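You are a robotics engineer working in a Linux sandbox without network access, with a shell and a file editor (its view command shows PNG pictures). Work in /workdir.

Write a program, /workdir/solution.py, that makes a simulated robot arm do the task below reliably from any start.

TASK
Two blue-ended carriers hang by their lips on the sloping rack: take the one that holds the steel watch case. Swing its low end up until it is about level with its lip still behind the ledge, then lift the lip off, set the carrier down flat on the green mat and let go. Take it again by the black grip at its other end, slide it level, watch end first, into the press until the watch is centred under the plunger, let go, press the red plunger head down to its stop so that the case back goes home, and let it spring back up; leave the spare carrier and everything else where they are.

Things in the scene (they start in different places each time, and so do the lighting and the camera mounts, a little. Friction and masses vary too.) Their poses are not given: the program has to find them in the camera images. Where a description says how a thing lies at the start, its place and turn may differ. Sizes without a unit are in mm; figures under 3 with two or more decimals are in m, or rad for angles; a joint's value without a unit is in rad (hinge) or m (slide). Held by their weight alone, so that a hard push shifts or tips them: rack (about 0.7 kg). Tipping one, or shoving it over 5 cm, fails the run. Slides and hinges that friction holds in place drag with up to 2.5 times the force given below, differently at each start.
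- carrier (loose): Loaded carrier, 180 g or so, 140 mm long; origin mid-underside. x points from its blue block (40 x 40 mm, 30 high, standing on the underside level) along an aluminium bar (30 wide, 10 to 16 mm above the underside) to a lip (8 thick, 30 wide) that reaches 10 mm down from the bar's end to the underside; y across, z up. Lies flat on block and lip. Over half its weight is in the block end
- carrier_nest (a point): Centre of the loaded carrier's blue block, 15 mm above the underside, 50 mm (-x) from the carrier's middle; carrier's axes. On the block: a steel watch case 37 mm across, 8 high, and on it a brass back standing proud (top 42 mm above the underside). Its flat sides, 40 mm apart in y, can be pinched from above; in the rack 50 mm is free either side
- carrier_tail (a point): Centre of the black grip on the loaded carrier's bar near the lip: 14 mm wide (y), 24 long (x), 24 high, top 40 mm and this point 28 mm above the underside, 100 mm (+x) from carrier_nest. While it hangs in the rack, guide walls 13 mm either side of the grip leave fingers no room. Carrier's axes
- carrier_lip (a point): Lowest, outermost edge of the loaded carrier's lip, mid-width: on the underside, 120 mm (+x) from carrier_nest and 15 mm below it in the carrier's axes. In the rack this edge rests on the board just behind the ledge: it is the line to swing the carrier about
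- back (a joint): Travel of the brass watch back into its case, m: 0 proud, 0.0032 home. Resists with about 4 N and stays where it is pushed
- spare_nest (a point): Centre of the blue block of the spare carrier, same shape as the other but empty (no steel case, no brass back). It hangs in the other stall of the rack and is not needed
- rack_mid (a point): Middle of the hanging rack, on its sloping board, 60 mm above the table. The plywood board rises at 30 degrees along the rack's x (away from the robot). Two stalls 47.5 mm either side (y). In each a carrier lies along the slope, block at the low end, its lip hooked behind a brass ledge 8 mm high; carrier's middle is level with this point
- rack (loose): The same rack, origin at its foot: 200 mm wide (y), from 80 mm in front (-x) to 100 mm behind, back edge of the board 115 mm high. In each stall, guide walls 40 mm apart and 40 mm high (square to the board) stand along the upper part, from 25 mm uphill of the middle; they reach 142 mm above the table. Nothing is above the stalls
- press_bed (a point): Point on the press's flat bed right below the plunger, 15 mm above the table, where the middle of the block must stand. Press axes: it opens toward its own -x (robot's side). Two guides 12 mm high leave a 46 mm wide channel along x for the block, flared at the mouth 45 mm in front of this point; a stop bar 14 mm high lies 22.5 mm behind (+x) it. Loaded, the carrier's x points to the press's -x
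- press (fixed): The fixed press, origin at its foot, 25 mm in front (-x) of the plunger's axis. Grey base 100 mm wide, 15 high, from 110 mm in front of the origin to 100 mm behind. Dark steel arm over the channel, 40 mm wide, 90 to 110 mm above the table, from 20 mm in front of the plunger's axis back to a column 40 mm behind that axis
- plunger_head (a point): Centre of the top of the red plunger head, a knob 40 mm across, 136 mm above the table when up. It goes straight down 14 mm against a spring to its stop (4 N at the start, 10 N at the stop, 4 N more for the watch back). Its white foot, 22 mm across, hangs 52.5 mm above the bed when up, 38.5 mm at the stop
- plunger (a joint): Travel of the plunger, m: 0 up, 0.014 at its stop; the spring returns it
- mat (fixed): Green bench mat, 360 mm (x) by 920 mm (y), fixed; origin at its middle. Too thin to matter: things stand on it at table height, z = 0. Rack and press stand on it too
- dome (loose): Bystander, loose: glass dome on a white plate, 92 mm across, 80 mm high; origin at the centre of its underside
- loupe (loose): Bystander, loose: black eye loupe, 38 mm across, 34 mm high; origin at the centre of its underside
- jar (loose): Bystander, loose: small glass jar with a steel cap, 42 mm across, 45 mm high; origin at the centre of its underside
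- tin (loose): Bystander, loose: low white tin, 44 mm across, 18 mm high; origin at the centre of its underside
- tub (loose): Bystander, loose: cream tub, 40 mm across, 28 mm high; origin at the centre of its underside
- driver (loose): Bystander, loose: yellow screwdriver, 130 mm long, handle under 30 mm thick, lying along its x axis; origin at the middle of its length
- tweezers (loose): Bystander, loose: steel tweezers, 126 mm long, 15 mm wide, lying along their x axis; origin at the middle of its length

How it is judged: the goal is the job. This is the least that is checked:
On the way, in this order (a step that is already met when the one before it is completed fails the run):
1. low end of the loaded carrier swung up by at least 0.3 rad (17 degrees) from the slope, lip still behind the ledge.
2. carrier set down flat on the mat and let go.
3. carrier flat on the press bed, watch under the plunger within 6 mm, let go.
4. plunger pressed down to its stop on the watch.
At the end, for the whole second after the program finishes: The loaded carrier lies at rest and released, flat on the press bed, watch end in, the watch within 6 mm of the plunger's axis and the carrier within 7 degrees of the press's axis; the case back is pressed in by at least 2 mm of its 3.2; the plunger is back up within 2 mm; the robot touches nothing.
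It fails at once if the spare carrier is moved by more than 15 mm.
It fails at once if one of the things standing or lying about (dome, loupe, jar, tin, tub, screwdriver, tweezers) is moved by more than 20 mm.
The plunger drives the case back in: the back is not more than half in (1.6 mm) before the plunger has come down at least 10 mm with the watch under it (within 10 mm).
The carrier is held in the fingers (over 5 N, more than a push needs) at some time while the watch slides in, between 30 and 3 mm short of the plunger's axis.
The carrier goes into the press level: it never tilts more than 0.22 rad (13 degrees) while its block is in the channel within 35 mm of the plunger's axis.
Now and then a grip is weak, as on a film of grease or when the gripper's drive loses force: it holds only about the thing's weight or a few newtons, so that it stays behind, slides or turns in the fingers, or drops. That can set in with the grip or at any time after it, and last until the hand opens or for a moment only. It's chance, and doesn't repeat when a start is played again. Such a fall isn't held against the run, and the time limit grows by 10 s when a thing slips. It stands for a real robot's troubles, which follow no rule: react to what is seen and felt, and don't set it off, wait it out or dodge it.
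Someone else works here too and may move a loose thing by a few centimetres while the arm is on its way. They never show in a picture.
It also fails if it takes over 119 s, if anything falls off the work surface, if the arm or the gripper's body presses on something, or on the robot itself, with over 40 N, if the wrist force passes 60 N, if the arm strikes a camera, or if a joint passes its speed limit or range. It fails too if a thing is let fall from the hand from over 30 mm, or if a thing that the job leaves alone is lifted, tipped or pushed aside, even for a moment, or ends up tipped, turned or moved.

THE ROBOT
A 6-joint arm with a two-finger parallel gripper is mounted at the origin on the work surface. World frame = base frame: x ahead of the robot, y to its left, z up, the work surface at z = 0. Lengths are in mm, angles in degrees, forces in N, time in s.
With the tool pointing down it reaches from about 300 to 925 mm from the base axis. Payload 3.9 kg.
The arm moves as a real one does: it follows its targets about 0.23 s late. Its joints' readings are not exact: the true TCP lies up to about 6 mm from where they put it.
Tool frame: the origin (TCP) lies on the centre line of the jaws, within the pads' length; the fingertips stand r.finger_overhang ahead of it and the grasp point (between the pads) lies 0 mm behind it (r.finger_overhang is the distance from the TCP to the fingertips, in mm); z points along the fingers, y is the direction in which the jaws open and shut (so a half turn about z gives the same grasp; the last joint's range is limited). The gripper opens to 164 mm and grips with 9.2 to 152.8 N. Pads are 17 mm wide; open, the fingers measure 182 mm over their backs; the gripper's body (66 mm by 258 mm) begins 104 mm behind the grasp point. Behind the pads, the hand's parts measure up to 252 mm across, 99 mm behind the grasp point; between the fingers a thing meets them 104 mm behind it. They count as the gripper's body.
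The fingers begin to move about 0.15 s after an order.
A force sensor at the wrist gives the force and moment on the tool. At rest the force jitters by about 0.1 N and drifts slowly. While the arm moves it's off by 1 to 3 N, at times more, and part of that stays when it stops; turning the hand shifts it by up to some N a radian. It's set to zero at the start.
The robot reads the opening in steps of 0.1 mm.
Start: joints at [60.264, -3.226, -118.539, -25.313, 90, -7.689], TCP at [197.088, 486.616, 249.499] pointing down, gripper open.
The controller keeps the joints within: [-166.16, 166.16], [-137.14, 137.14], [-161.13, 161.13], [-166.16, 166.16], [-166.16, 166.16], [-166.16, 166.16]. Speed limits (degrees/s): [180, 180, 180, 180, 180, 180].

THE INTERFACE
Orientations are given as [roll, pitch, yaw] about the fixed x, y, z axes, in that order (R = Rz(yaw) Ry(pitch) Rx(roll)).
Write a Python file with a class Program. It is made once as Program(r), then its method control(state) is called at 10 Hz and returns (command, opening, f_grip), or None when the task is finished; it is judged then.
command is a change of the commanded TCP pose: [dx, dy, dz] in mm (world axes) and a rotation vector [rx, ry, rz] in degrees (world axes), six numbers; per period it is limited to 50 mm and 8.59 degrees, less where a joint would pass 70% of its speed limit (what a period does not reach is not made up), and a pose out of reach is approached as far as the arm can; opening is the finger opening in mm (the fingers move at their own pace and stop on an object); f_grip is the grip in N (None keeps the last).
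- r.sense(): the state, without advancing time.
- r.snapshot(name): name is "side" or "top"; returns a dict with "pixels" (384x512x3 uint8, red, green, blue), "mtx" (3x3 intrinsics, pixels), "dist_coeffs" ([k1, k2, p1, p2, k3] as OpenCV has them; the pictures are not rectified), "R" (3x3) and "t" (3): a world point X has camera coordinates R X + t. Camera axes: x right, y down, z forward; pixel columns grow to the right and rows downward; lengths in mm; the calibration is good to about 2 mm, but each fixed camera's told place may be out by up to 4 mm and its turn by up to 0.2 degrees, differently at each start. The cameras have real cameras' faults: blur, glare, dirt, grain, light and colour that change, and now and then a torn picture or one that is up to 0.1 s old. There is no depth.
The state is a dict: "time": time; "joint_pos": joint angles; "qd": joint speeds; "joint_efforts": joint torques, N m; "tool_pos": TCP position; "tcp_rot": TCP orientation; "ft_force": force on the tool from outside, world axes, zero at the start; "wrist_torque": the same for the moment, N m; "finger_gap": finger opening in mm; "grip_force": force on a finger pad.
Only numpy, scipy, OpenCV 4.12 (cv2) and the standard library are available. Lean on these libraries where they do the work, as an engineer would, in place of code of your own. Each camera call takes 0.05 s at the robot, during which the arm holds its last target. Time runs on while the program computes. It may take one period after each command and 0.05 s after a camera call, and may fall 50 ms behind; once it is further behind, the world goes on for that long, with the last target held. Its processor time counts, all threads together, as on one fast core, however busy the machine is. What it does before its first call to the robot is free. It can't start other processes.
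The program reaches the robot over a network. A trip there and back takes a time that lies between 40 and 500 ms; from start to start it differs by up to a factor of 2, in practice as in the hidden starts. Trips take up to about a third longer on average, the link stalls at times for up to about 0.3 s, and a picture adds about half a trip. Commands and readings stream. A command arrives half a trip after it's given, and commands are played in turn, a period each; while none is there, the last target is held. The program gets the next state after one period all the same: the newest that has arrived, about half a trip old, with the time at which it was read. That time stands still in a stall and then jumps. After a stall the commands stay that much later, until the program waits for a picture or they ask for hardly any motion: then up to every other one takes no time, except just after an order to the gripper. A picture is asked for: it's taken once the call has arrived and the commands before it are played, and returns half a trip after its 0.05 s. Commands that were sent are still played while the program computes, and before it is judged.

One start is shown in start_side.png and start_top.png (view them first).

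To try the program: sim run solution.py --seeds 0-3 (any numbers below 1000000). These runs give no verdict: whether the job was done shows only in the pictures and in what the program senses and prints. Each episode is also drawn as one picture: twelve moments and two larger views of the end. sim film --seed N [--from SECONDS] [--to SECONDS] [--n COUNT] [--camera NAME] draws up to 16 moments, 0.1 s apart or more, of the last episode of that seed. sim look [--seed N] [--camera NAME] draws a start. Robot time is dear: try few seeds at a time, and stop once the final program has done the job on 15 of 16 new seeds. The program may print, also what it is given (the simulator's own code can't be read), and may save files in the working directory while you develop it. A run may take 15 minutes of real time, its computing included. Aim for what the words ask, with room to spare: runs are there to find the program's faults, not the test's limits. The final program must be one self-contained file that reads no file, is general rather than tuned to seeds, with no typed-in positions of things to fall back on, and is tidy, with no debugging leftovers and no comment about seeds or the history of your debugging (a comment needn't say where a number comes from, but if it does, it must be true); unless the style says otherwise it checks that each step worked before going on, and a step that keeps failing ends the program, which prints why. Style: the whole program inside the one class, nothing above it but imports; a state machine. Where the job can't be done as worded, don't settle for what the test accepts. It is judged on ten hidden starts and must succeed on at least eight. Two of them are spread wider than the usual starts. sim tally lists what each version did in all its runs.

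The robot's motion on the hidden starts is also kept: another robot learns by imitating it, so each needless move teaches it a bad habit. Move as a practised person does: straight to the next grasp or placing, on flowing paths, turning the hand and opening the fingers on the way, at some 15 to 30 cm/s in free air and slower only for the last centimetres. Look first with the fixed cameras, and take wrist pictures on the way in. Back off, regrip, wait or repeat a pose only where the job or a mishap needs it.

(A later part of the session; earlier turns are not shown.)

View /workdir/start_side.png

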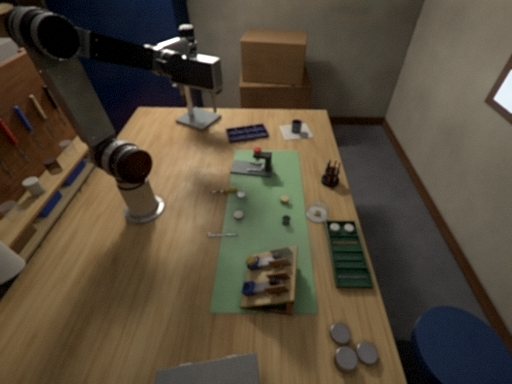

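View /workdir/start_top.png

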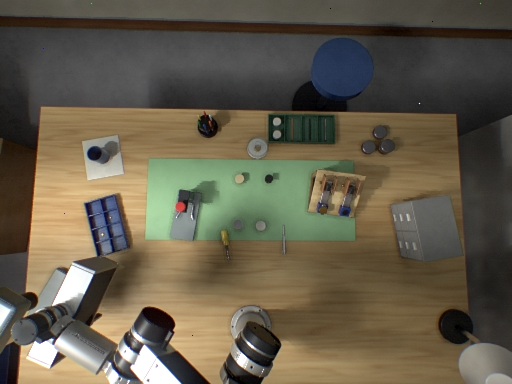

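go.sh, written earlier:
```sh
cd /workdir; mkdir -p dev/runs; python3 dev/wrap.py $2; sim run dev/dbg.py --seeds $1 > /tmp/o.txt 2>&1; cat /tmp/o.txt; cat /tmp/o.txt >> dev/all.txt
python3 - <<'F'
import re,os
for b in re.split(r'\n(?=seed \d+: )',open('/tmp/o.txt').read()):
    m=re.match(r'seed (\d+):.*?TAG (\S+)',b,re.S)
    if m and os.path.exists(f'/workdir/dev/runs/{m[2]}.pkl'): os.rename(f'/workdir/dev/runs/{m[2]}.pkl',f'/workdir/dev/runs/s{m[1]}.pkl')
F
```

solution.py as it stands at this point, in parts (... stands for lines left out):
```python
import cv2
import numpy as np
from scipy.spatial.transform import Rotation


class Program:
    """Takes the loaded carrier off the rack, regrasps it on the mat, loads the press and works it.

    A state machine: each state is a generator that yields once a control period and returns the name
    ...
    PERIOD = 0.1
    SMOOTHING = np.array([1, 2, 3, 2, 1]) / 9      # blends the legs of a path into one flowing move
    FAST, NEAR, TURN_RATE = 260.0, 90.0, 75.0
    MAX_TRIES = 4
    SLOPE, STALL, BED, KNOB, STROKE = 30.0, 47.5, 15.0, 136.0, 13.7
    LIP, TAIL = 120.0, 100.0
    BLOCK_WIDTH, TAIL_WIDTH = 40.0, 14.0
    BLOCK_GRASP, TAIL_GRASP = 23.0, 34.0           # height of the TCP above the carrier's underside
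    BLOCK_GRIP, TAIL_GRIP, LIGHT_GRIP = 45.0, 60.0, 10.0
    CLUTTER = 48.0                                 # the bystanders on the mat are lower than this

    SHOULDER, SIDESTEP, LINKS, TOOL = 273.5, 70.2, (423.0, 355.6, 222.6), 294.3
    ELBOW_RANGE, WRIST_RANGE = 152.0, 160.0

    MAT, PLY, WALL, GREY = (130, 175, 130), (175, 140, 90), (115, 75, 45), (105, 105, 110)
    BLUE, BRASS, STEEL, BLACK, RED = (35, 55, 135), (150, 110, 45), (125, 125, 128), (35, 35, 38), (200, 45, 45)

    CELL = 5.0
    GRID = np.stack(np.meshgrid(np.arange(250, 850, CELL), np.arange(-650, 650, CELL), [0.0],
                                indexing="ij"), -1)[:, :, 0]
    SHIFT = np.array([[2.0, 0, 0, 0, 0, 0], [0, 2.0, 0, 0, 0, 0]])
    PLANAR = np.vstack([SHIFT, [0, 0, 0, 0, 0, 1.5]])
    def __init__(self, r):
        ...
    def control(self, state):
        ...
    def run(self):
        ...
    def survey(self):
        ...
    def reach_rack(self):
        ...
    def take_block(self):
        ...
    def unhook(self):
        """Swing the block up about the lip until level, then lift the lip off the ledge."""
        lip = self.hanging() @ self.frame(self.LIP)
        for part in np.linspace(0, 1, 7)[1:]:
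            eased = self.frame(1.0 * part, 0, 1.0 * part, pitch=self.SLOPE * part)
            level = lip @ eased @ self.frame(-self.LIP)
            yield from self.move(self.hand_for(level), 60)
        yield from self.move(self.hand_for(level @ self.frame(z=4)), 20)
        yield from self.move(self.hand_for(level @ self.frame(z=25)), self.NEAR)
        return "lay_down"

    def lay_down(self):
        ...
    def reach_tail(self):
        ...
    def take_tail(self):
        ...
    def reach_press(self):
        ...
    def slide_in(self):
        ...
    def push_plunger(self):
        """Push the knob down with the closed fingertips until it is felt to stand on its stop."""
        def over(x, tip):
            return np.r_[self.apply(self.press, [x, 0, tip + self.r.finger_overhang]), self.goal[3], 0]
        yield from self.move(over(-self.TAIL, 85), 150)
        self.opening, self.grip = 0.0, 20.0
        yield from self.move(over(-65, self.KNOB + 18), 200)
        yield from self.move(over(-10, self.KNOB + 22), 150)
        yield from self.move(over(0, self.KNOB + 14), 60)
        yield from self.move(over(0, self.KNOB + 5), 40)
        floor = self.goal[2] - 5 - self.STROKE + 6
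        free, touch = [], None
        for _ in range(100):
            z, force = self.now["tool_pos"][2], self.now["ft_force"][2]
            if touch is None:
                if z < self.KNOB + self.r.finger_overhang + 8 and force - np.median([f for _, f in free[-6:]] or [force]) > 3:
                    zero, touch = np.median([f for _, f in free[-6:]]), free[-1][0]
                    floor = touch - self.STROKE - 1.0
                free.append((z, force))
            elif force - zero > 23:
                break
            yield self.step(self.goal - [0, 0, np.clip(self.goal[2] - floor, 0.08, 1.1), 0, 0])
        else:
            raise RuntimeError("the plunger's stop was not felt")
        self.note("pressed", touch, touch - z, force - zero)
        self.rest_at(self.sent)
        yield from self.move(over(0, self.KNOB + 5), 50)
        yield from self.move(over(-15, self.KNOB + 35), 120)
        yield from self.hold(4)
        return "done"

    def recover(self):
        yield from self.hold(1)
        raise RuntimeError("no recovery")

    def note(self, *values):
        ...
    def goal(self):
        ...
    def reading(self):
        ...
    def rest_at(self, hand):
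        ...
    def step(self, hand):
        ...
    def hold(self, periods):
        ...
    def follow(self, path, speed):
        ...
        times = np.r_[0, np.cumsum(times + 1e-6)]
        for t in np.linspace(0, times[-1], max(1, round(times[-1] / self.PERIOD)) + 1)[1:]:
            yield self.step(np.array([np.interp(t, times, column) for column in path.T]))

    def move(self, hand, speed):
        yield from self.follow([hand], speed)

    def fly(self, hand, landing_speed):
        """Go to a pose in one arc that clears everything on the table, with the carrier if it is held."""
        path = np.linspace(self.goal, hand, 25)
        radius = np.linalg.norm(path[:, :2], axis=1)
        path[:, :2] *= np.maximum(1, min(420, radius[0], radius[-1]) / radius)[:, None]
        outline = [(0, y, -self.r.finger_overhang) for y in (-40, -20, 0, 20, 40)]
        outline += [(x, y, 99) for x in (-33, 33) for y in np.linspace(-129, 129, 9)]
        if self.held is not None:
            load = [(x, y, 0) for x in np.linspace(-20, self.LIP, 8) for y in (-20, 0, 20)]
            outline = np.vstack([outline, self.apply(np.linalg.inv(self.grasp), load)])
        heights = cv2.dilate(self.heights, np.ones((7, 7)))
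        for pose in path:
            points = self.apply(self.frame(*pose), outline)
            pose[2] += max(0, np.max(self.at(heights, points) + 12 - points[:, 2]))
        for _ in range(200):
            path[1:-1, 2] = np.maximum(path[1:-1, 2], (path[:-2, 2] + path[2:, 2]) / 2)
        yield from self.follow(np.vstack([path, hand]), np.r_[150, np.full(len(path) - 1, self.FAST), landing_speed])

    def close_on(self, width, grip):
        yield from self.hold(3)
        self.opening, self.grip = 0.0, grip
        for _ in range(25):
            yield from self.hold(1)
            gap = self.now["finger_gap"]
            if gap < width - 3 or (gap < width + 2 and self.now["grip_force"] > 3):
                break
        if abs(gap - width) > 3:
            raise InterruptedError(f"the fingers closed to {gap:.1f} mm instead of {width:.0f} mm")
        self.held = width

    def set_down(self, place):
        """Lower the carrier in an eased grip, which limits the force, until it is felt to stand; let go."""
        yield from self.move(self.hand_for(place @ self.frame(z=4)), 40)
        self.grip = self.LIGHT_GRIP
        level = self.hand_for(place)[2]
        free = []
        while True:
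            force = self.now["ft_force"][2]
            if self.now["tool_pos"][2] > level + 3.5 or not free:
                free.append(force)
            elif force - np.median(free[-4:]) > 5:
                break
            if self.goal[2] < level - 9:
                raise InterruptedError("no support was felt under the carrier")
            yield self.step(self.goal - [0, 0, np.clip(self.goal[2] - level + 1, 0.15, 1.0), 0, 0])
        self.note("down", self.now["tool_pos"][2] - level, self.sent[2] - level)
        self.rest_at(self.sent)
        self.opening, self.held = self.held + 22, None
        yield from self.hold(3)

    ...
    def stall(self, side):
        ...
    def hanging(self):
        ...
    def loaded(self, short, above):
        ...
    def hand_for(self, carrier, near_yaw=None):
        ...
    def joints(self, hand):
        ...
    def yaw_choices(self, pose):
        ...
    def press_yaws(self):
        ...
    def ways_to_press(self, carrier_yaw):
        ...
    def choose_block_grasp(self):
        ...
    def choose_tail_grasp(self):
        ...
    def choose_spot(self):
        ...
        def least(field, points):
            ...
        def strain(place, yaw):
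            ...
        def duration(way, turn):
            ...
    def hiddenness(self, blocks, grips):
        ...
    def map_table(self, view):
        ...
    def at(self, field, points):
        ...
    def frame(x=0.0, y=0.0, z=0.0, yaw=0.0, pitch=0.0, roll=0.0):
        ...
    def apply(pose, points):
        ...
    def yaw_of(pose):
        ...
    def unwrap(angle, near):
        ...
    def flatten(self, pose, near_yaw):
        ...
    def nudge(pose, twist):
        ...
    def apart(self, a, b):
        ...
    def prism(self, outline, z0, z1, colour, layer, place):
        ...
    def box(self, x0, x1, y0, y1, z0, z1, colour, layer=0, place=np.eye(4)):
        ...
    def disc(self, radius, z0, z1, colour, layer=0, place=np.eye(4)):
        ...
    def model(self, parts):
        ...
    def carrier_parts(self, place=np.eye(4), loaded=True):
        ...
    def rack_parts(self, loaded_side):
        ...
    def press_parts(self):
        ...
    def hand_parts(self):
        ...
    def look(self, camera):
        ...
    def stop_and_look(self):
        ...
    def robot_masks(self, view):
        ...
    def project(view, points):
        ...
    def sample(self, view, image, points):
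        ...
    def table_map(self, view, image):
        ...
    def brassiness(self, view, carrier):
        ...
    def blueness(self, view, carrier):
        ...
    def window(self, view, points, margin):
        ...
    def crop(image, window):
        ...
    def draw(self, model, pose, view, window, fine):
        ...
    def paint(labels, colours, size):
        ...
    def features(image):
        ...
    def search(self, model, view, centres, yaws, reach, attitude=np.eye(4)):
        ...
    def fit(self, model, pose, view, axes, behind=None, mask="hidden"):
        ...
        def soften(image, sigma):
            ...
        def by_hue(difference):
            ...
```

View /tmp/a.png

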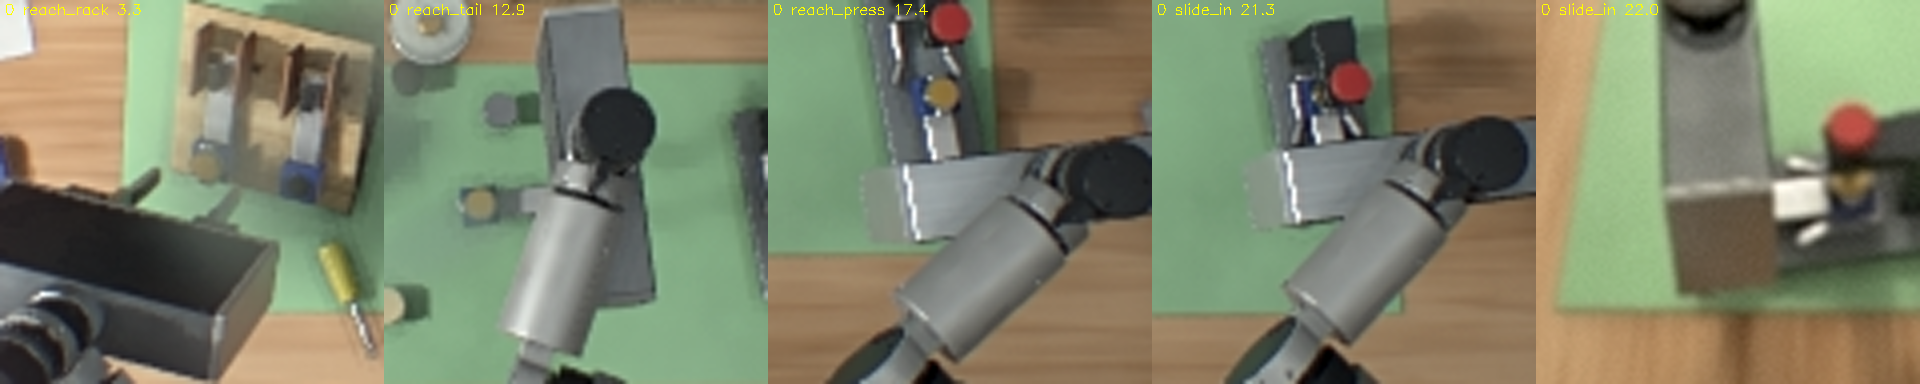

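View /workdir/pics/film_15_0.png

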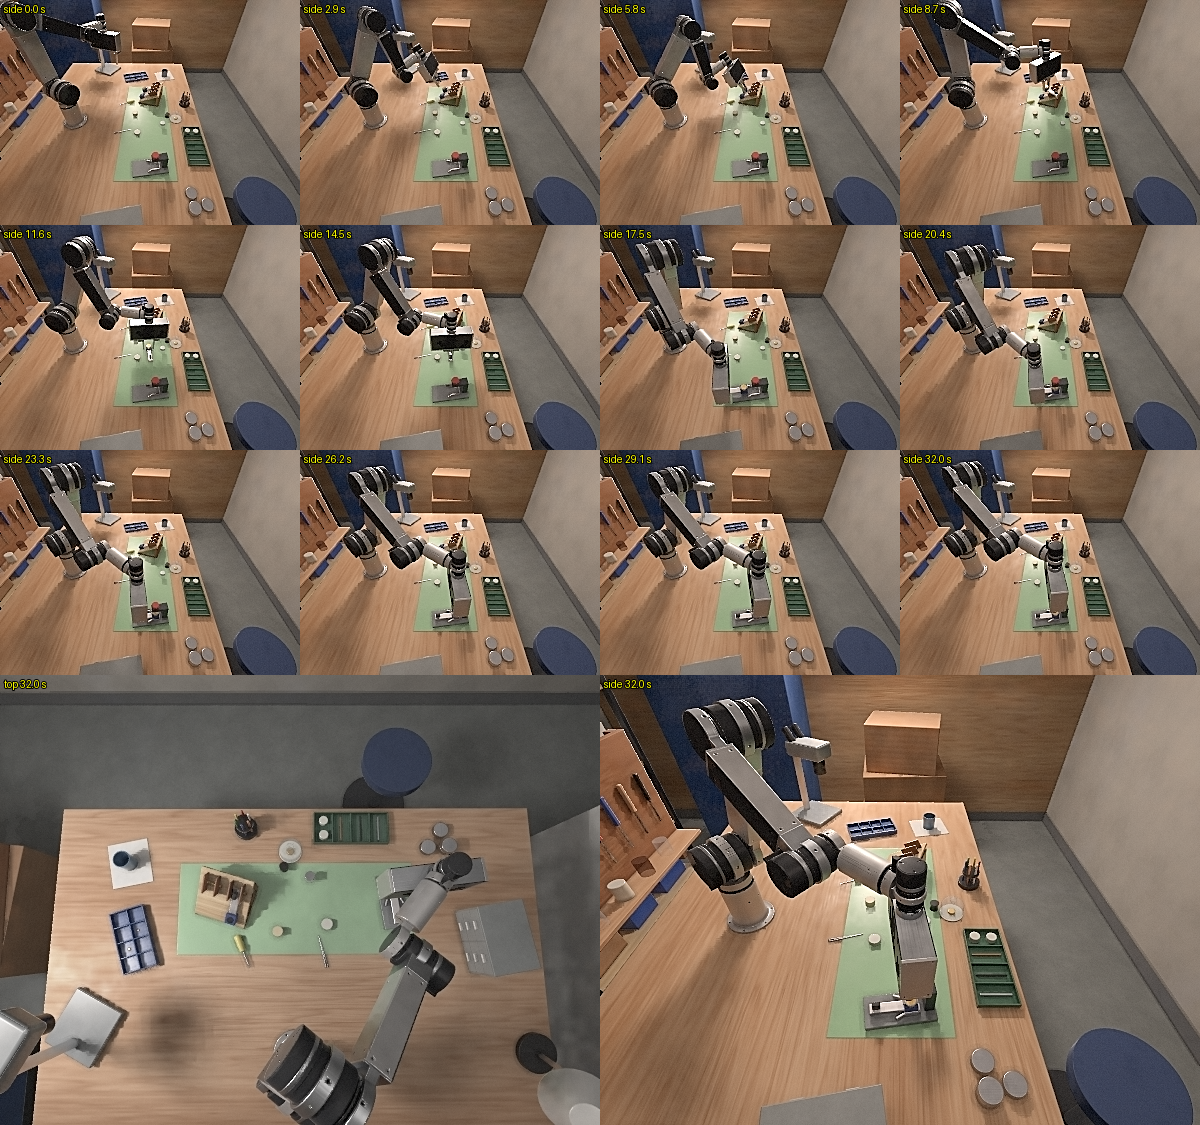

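```bash
cd /workdir; python3 - <<'E'
s=open('solution.py').read()
def rep(a,b):
    global s
    assert a in s,a
    s=s.replace(a,b)
def between(a,b,new):
    global s
    i=s.index(a);j=s.index(b,i); s=s[:i]+new+s[j:]
rep("from scipy.spatial","from scipy.ndimage import maximum_filter1d\nfrom scipy.spatial")
rep('''        yield from self.move(self.hand_for(level @ self.frame(z=25)), self.NEAR)
''','''        yield from self.move(self.hand_for(level @ self.frame(z=24)), 70)
        yield from self.move(self.hand_for(level @ self.frame(-40, 0, 48)), 130)
''')
between("    def fly(","    def close_on(",'''    def fly(self, hand, landing_speed):
        """Go to a pose in one arc that clears everything on the table, with the carrier if it is held."""
        way = hand - self.goal
        duration = max(np.linalg.norm(way[:2]) / self.FAST, np.linalg.norm(way[3:]) / self.TURN_RATE)
        path = np.linspace(self.goal, hand, 3 + int(duration / 0.05))
        radius = np.linalg.norm(path[:, :2], axis=1)
        path[:, :2] *= np.maximum(1, min(420, radius[0], radius[-1]) / radius)[:, None]
        outline = [(0, y, -self.r.finger_overhang) for y in (-40, -20, 0, 20, 40)]
        outline += [(x, y, 99) for x in (-33, 33) for y in np.linspace(-129, 129, 9)]
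        if self.held is not None:
            load = [(x, y, 0) for x in np.linspace(-20, self.LIP, 8) for y in (-20, 0, 20)]
            outline = np.vstack([outline, self.apply(np.linalg.inv(self.grasp), load)])
        heights = cv2.dilate(self.heights, np.ones((7, 7)))
        lowest = []
        for pose in path:
            points = self.apply(self.frame(*pose), outline)
            lowest.append(pose[2] + np.max(self.at(heights, points) + 12 - points[:, 2]))
        # The arm lags and rounds corners, so each height is reached a little early and kept a little longer.
        path[:, 2] = np.maximum(path[:, 2], maximum_filter1d(lowest, 7))
        for _ in range(len(path) ** 2 // 4):
            path[1:-1, 2] = np.maximum(path[1:-1, 2], (path[:-2, 2] + path[2:, 2]) / 2)
        yield from self.follow(np.vstack([path, hand]), np.r_[150, np.full(len(path) - 1, self.FAST), landing_speed])

''')
rep('''        yield from self.hold(3)
        self.opening, self.grip = 0.0, grip''','''        yield from self.hold(4)
        self.opening, self.grip = 0.0, grip''')
rep('''        self.grip = self.LIGHT_GRIP
        level''','''        level''')
rep('''            if self.goal[2] < level - 9:''','''            if self.sent[2] < level + 1.5:
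                self.grip = self.LIGHT_GRIP
            if self.goal[2] < level - 9:''')
rep("np.clip(self.goal[2] - level + 1, 0.15, 1.0)","np.clip(self.goal[2] - level + 1, 0.2, 1.0)")
between("        yield from self.move(over(0, self.KNOB + 5), 40)","        self.note(\"pressed\"",'''        yield from self.move(over(0, self.KNOB + 7), 40)
        stiffness = self.STIFFNESS * (540 / np.linalg.norm(self.press[:2, 3])) ** 2
        up = self.KNOB + self.r.finger_overhang
        floor, free, touch = up - self.STROKE + 5, [], None
        for _ in range(100):
            z, force = self.now["tool_pos"][2], self.now["ft_force"][2]
            if touch is None:
                if z < up + 9 and free and force - np.median([f for _, f in free[-5:]]) > 2.5:
                    zero, touch = np.median([f for _, f in free[-5:]]), (free[-1][0] + z) / 2
                    floor = touch - self.STROKE - 0.4 - 21 / stiffness
                free.append((z, force))
            elif force - zero > 22:
                break
            descent = np.clip(self.goal[2] - floor, 1 / stiffness, 1.0 if touch is None else 1.6)
            yield self.step(self.goal - [0, 0, descent, 0, 0])
        else:
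            raise RuntimeError("the plunger's stop was not felt")
''')
rep("    ELBOW_RANGE, WRIST_RANGE = 152.0, 160.0\n","    ELBOW_RANGE, WRIST_RANGE = 152.0, 161.0\n    STIFFNESS = 21.0                               # N/mm, vertical, at 540 mm reach; falls with reach squared\n")
rep('''        yield from self.hold(1)
        raise RuntimeError("no recovery")''','''        self.held=None
        yield from self.hold(8)
        self.look("top");self.look("side")
        raise RuntimeError("no recovery")''')
open('solution.py','w').write(s)
E
bash dev/go.sh 1-8 | grep -v -e picture -e printed -e TAG
```

```text
seed 1: ran (35.8 s, 0.51 s of it while the program computed)
  peaks (forces smoothed over 0.04 s; joint_speed as a share of its limit): {'wrist_N': 35.01, 'joint_speed': 0.26}
    0.0 reach_rack [197.6 483.5 248.5  67.8  -0. ]
        hand [-8.9  7.2] 0.0392 [ 0.1  0.9  0.6  0.  -0. ]
        rack 0.791 [ 485.9 -211.7    0.    13.    -0. ] [ 486.  -211.6    0.    13.    -0. ] [ 486.  -211.6    0.    13.    -0. ]
        spot 3.45 [480.  70.   0.  93.  -0.] 93
    4.7 take_block [ 400.  -271.2   97.1   13.   -25. ]
    8.0 unhook [ 443.1 -270.2   55.5   13.   -24.7]
    10.1 lay_down [ 411.2 -276.6  161.8   13.2    5. ]
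        down 0.506 -2.6
    14.0 reach_tail [480.   70.   21.9  93.    5. ]
        hand [ 3.5 -7.7] 0.0327 [ 0.2 -0.1  0.5 -0.  -0. ]
        carrier [484.1  65.8   0.   92.4  -0. ] [480.  70.   0.  93.  -0.] 73
    15.4 take_tail [478.3 162.5  64.7  93.    0. ]
    18.1 reach_press [478.8 165.6  35.3  93.    0. ]
        hand [1.6 0.5] 0.0395 [ 0.   0.4  0.6  0.  -0.1]
        held [431.  410.6  32.  177.1  -0. ] [430.  409.3  32.  177.1  -0. ] 44.3
    20.4 slide_in [330.2 414.2  65.5 177.1   0. ]
        down 0.861 -2.6
    24.7 push_plunger [393.4 409.2  48.2 177.1   0. ]
        pressed 151 15 22.4
    Done: the case back is pressed home.
    33.8 done [479.3 406.2 182.  177.1   0. ]
seed 2: ran (35.02 s, 0.61 s of it while the program computed)
  peaks (forces smoothed over 0.04 s; joint_speed as a share of its limit): {'wrist_N': 34.04, 'joint_speed': 0.36}
    0.0 reach_rack [198.6 484.1 248.   67.4  -0. ]
        hand [1.6 0.1] 0.069 [-0.   0.6  0.6  0.1 -0.1]
        rack 0.724 [543.9 203.7   0.  -12.3  -0. ] [543.9 203.8   0.  -12.4  -0. ] [543.9 203.8   0.  -12.4  -0. ]
        spot 2.96 [520.   20.    0.  -82.4  -0. ] -82.4
    3.0 take_block [447.1 176.9  96.9 -12.4 -15. ]
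    6.3 unhook [480.  169.2  55.5 -12.4 -14.7]
    8.4 lay_down [448.2 175.6 161.8 -12.7  15. ]
        down 0.776 -2.4
    11.9 reach_tail [520.   20.   22.1 -82.4  15. ]
        hand [-1.1 -0.1] 0.0351 [ 0.1  0.9  0.5 -0.   0. ]
        carrier [521.4  17.6   0.  -79.1  -0. ] [520.   20.    0.  -82.4  -0. ] 109
    13.2 take_tail [532.4 -79.5  64.7 -82.4   0. ]
    15.8 reach_press [534.6 -81.5  35.3 -82.4   0. ]
        hand [-0.4 -1.6] 0.0494 [ 0.   0.3  0.7  0.  -0.1]
        held [ 466.4 -237.7   32.   164.2   -0. ] [ 465.6 -234.4   32.   164.2   -0. ] 94.2
    18.8 slide_in [ 369.6 -206.9   65.5 -195.8    0. ]
        down 0.371 -2.6
    23.2 push_plunger [ 432.7 -220.3   48.2 -195.8    0. ]
        pressed 151 15.3 22.6
    Done: the case back is pressed home.
    33.1 done [ 515.1 -246.7  182.  -195.8    0. ]
seed 3: ran (32.65 s, 0.57 s of it while the program computed)
  peaks (forces smoothed over 0.04 s; joint_speed as a share of its limit): {'wrist_N': 33.69, 'joint_speed': 0.33}
    0.0 reach_rack [197.6 483.5 248.4  67.7   0. ]
        hand [-0.2  1.1] 0.0564 [ 0.4  0.9  0.8  0.1 -0.1]
        rack 0.73 [ 470.  -245.     0.     2.2   -0. ] [ 469.7 -244.9    0.     2.4   -0. ] [ 469.7 -244.9    0.     2.4   -0. ]
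        spot 2.9 [520.   10.    0.   82.4  -0. ] 82.4
    4.5 take_block [ 377.5 -200.    96.9    2.4   -5. ]
    7.4 unhook [ 412.8 -199.7   55.5    2.4   -4.7]
    9.6 lay_down [ 380.5 -200.2  161.8    2.7   25. ]
        down 1.87 -2.2
    12.6 reach_tail [520.   10.   22.3  82.4  25. ]
        hand [-1.1 -7. ] 0.0269 [ 0.5 -0.2  1.2  0.   0.1]
        carrier [522.2   5.3   0.   84.3  -0. ] [520.   10.    0.   82.4  -0. ] 86.1
    14.0 take_tail [532.6 102.4  64.7  82.4   0. ]
    16.7 reach_press [535.5 104.4  35.3  82.4   0. ]
        hand [0.6 1.3] 0.0701 [ 0.   0.5  0.7 -0.  -0.1]
        held [603.8 224.8  32.  168.5  -0. ] [603.7 226.4  32.  168.5  -0. ] 92.9
    18.8 slide_in [505.9 246.2  65.5 168.5   0. ]
        down 0.933 -2.4
    23.1 push_plunger [569.7 233.4  48.4 168.5   0. ]
        pressed 151 14.5 23
    Done: the case back is pressed home.
    30.9 done [653.1 215.  182.  168.5   0. ]
seed 4: ran (33.62 s, 0.59 s of it while the program computed)
  peaks (forces smoothed over 0.04 s; joint_speed as a share of its limit): {'wrist_N': 34.79, 'joint_speed': 0.54}
    0.0 reach_rack [198.8 484.4 248.2  68.5   0.2]
        hand [-1.9  1. ] 0.0738 [ 0.1  0.9  1.1 -0.1 -0.1]
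        rack 0.608 [651.1 182.2   0.  -13.4  -0. ] [651.6 182.    0.  -13.   -0. ] [651.6 182.    0.  -13.   -0. ]
        spot 2.9 [ 620.  -10.    0. -103.   -0.] 77
    3.4 take_block [551.3 157.   96.9 167.   30. ]
    6.8 unhook [587.4 148.1  55.5 167.   29.7]
    8.9 lay_down [555.7 154.6 161.8 166.6  -0. ]
        down 2.43 -2.4
    12.2 reach_tail [620.  -10.   22.1  77.    0. ]
        hand [-2.3  1.5] 0.0341 [ 0.3  0.7  0.4  0.  -0.1]
        carrier [ 620.9  -14.8    0.  -101.9   -0. ] [ 620.  -10.    0. -103.   -0.] 74.8
    13.6 take_tail [ 595.4 -106.3   65.3   77.     0. ]
    16.5 reach_press [ 598.5 -112.3   35.3   77.     0. ]
        hand [-0.3 -0.3] 0.0466 [ 0.1  0.4  0.6 -0.  -0.1]
        held [ 548.5 -206.    32.   168.3   -0. ] [ 546.9 -204.7   32.   168.3   -0. ] 82
    19.1 slide_in [ 449.1 -184.5   65.5  -11.7    0. ]
        down 0.502 -3
    23.7 push_plunger [ 512.3 -196.4   47.9  -11.7    0. ]
        pressed 150 14.1 22.8
    Done: the case back is pressed home.
    31.7 done [ 597.1 -214.8  182.   -11.7    0. ]
seed 5: ran (31.72 s, 0.55 s of it while the program computed)
  peaks (forces smoothed over 0.04 s; joint_speed as a share of its limit): {'wrist_N': 33.66, 'joint_speed': 0.4}
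    0.0 reach_rack [199.  484.5 247.9  67.4  -0.2]
        hand [-1.9 -1.9] 0.0331 [-0.6  1.   1.   0.2  0. ]
        rack 0.613 [580.2 279.7   0.  -11.9  -0. ] [580.3 279.8   0.  -12.1  -0. ] [580.3 279.8   0.  -12.1  -0. ]
        spot 3.27 [540.  -20.    0.  -92.1  -0. ] -92.1
    3.0 take_block [480.3 250.4  96.9 -12.1 -30. ]
    6.0 unhook [516.6 244.8  55.5 -12.1 -29.7]
    8.1 lay_down [484.7 250.6 161.8 -12.4   0. ]
        down 0.783 -2.4
    11.3 reach_tail [540.  -20.   22.1 -92.1   0. ]
        hand [-2.7  2.3] 0.0226 [ 0.2  0.7  0.5  0.  -0.1]
        carrier [540.5 -21.4   0.  -90.8  -0. ] [540.  -20.    0.  -92.1  -0. ] 64
    12.7 take_tail [ 534.1 -118.1   64.7  -92.1    0. ]
    15.4 reach_press [ 536.9 -121.4   35.3  -92.1    0. ]
        hand [-1.7  1.3] 0.0297 [-0.1  0.5  0.6 -0.  -0.1]
        held [ 446.7 -334.2   32.   175.8   -0. ] [ 444.4 -332.8   32.   175.8   -0. ] 72.6
    18.3 slide_in [ 344.9 -325.5   65.5 -184.2    0. ]
        down 0.483 -2.6
    22.5 push_plunger [ 410.1 -330.4   48.2 -184.2    0. ]
        pressed 150 13.9 23.4
    Done: the case back is pressed home.
    29.9 done [ 497.  -337.9  182.  -184.2    0. ]
seed 6: ran (32.05 s, 0.6 s of it while the program computed)
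  peaks (forces smoothed over 0.04 s; joint_speed as a share of its limit): {'wrist_N': 35.35, 'joint_speed': 0.43}
    0.0 reach_rack [198.9 484.8 247.6  67.2  -0.2]
        hand [-3.8 -2. ] 0.112 [-0.2  0.6  0.7  0.1 -0. ]
        rack 0.727 [484.9 258.1   0.  -14.4  -0. ] [485.3 258.1   0.  -14.   -0. ] [485.3 258.1   0.  -14.   -0. ]
        spot 3.73 [ 550.    0.    0. -104.   -0.] -104
    2.7 take_block [405.7 324.1  96.9 -14.  -30. ]
    5.9 unhook [443.5 317.5  55.5 -14.  -29.7]
    8.0 lay_down [412.  324.6 161.8 -14.3   0. ]
        down -0.223 -2.8
    11.9 reach_tail [ 550.     0.    21.7 -104.     0. ]
        hand [-0.2  2. ] 0.0289 [ 0.3  0.9  0.5  0.  -0.1]
        carrier [ 553.4    0.7    0.  -106.1   -0. ] [ 550.    0.    0. -104.   -0.] 77.8
    13.3 take_tail [ 526.   -95.2   64.7 -104.     0. ]
    16.1 reach_press [ 529.1  -96.4   35.3 -104.     0. ]
        hand [-1.3  1.4] 0.0501 [-0.3  0.2  0.7 -0.  -0.1]
        held [ 533.8 -344.8   32.   167.8   -0. ] [ 532.1 -342.9   32.   167.8   -0. ] 61.5
    18.4 slide_in [ 434.5 -321.7   65.5 -192.2    0. ]
        down 1.32 -2.6
    22.7 push_plunger [ 498.5 -335.3   48.2 -192.2    0. ]
        pressed 150 13.8 22.2
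    Done: the case back is pressed home.
    30.1 done [ 583.2 -355.1  182.  -192.2    0. ]
seed 7: ran (32.34 s, 0.62 s of it while the program computed)
  peaks (forces smoothed over 0.04 s; joint_speed as a share of its limit): {'wrist_N': 33.11, 'joint_speed': 0.36}
    0.0 reach_rack [197.7 483.7 248.5  67.1   0.1]
        hand [-2.9  0.9] 0.0628 [-0.1  1.2  0.6  0.2 -0.1]
        rack 0.636 [ 524.2 -343.     0.    -7.5   -0. ] [ 523.9 -342.7    0.    -7.2   -0. ] [ 523.9 -342.7    0.    -7.2   -0. ]
        spot 3.49 [520.   10.    0.   92.8  -0. ] -87.2
    4.9 take_block [ 437.6 -283.4   96.9 -187.2   20. ]
    7.7 unhook [ 475.3 -288.7   55.5 -187.2   19.7]
    9.8 lay_down [ 443.2 -282.7  161.1 -186.6  -10. ]
        down 0.122 -2.8
    13.3 reach_tail [520.   10.   21.7 -87.2 -10. ]
        hand [ 1.3 -9.2] 0.0241 [ 0.2 -0.9  0.3  0.  -0.2]
        carrier [523.8   4.2   0.   94.   -0. ] [520.   10.    0.   92.8  -0. ] 91.7
    14.7 take_tail [516.7 101.1  64.7 -87.2   0. ]
    17.1 reach_press [519.  104.1  35.3 -87.2   0. ]
        hand [1.2 4.3] 0.0746 [-0.2  0.4  0.6 -0.  -0. ]
        held [ 461.5  291.3   32.  -168.4   -0. ] [ 458.6  292.8   32.  -168.4   -0. ] 91.4
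    19.4 slide_in [360.7 272.6  65.5  11.6   0. ]
        down 0.488 -2.4
    23.5 push_plunger [421.3 283.   48.4  11.6   0. ]
        pressed 150 14 22.7
    Done: the case back is pressed home.
    30.6 done [507.4 298.7 182.   11.6   0. ]
seed 8: ran (32.47 s, 0.47 s of it while the program computed)
  peaks (forces smoothed over 0.04 s; joint_speed as a share of its limit): {'wrist_N': 34.1, 'joint_speed': 0.55}
    0.0 reach_rack [198.4 484.2 247.9  68.8   0.1]
        hand [-5.9  3.5] 0.155 [-0.1  1.4  1.5 -0.4 -0.1]
        rack 0.713 [484.4 164.3   0.   -3.5  -0. ] [488.8 164.    0.   -2.8  -0. ] [488.8 164.    0.   -2.8  -0. ]
        spot 3.3 [ 440.  -160.     0.   -93.5   -0. ] 86.5
    4.0 take_block [396.9 218.6  95.4 177.   10. ]
    6.0 unhook [432.4 215.1  55.5 176.5   9.7]
    8.1 lay_down [399.8 215.  161.4 176.  -20. ]
        down 0.985 -2.4
    12.0 reach_tail [ 440.  -160.    22.1   86.5  -20. ]
        hand [ 2.1 -7.4] 0.0614 [ 0.3  0.5  0.7 -0.  -0.1]
        carrier [ 442.8 -170.6    0.   -89.9   -0. ] [ 440.  -160.     0.   -93.5   -0. ] 97.9
    13.4 take_tail [ 436.1 -267.6   64.7   86.5    0. ]
    16.0 reach_press [ 436.7 -270.4   35.3   86.5    0. ]
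        hand [-0.9 -2.7] 0.0581 [ 0.1  0.3  0.7  0.  -0.1]
        held [ 584.3 -163.3   32.   170.7   -0. ] [ 582.9 -162.3   32.   170.7   -0. ] 103
    18.4 slide_in [ 484.4 -146.1   65.5   -9.3    0. ]
        down 0.983 -2.6
    22.7 push_plunger [ 548.9 -153.1   48.2   -9.3    0. ]
        pressed 150 14.2 22.5
    Done: the case back is pressed home.
    30.6 done [ 634.1 -167.7  182.    -9.3    0. ]
8 run
```

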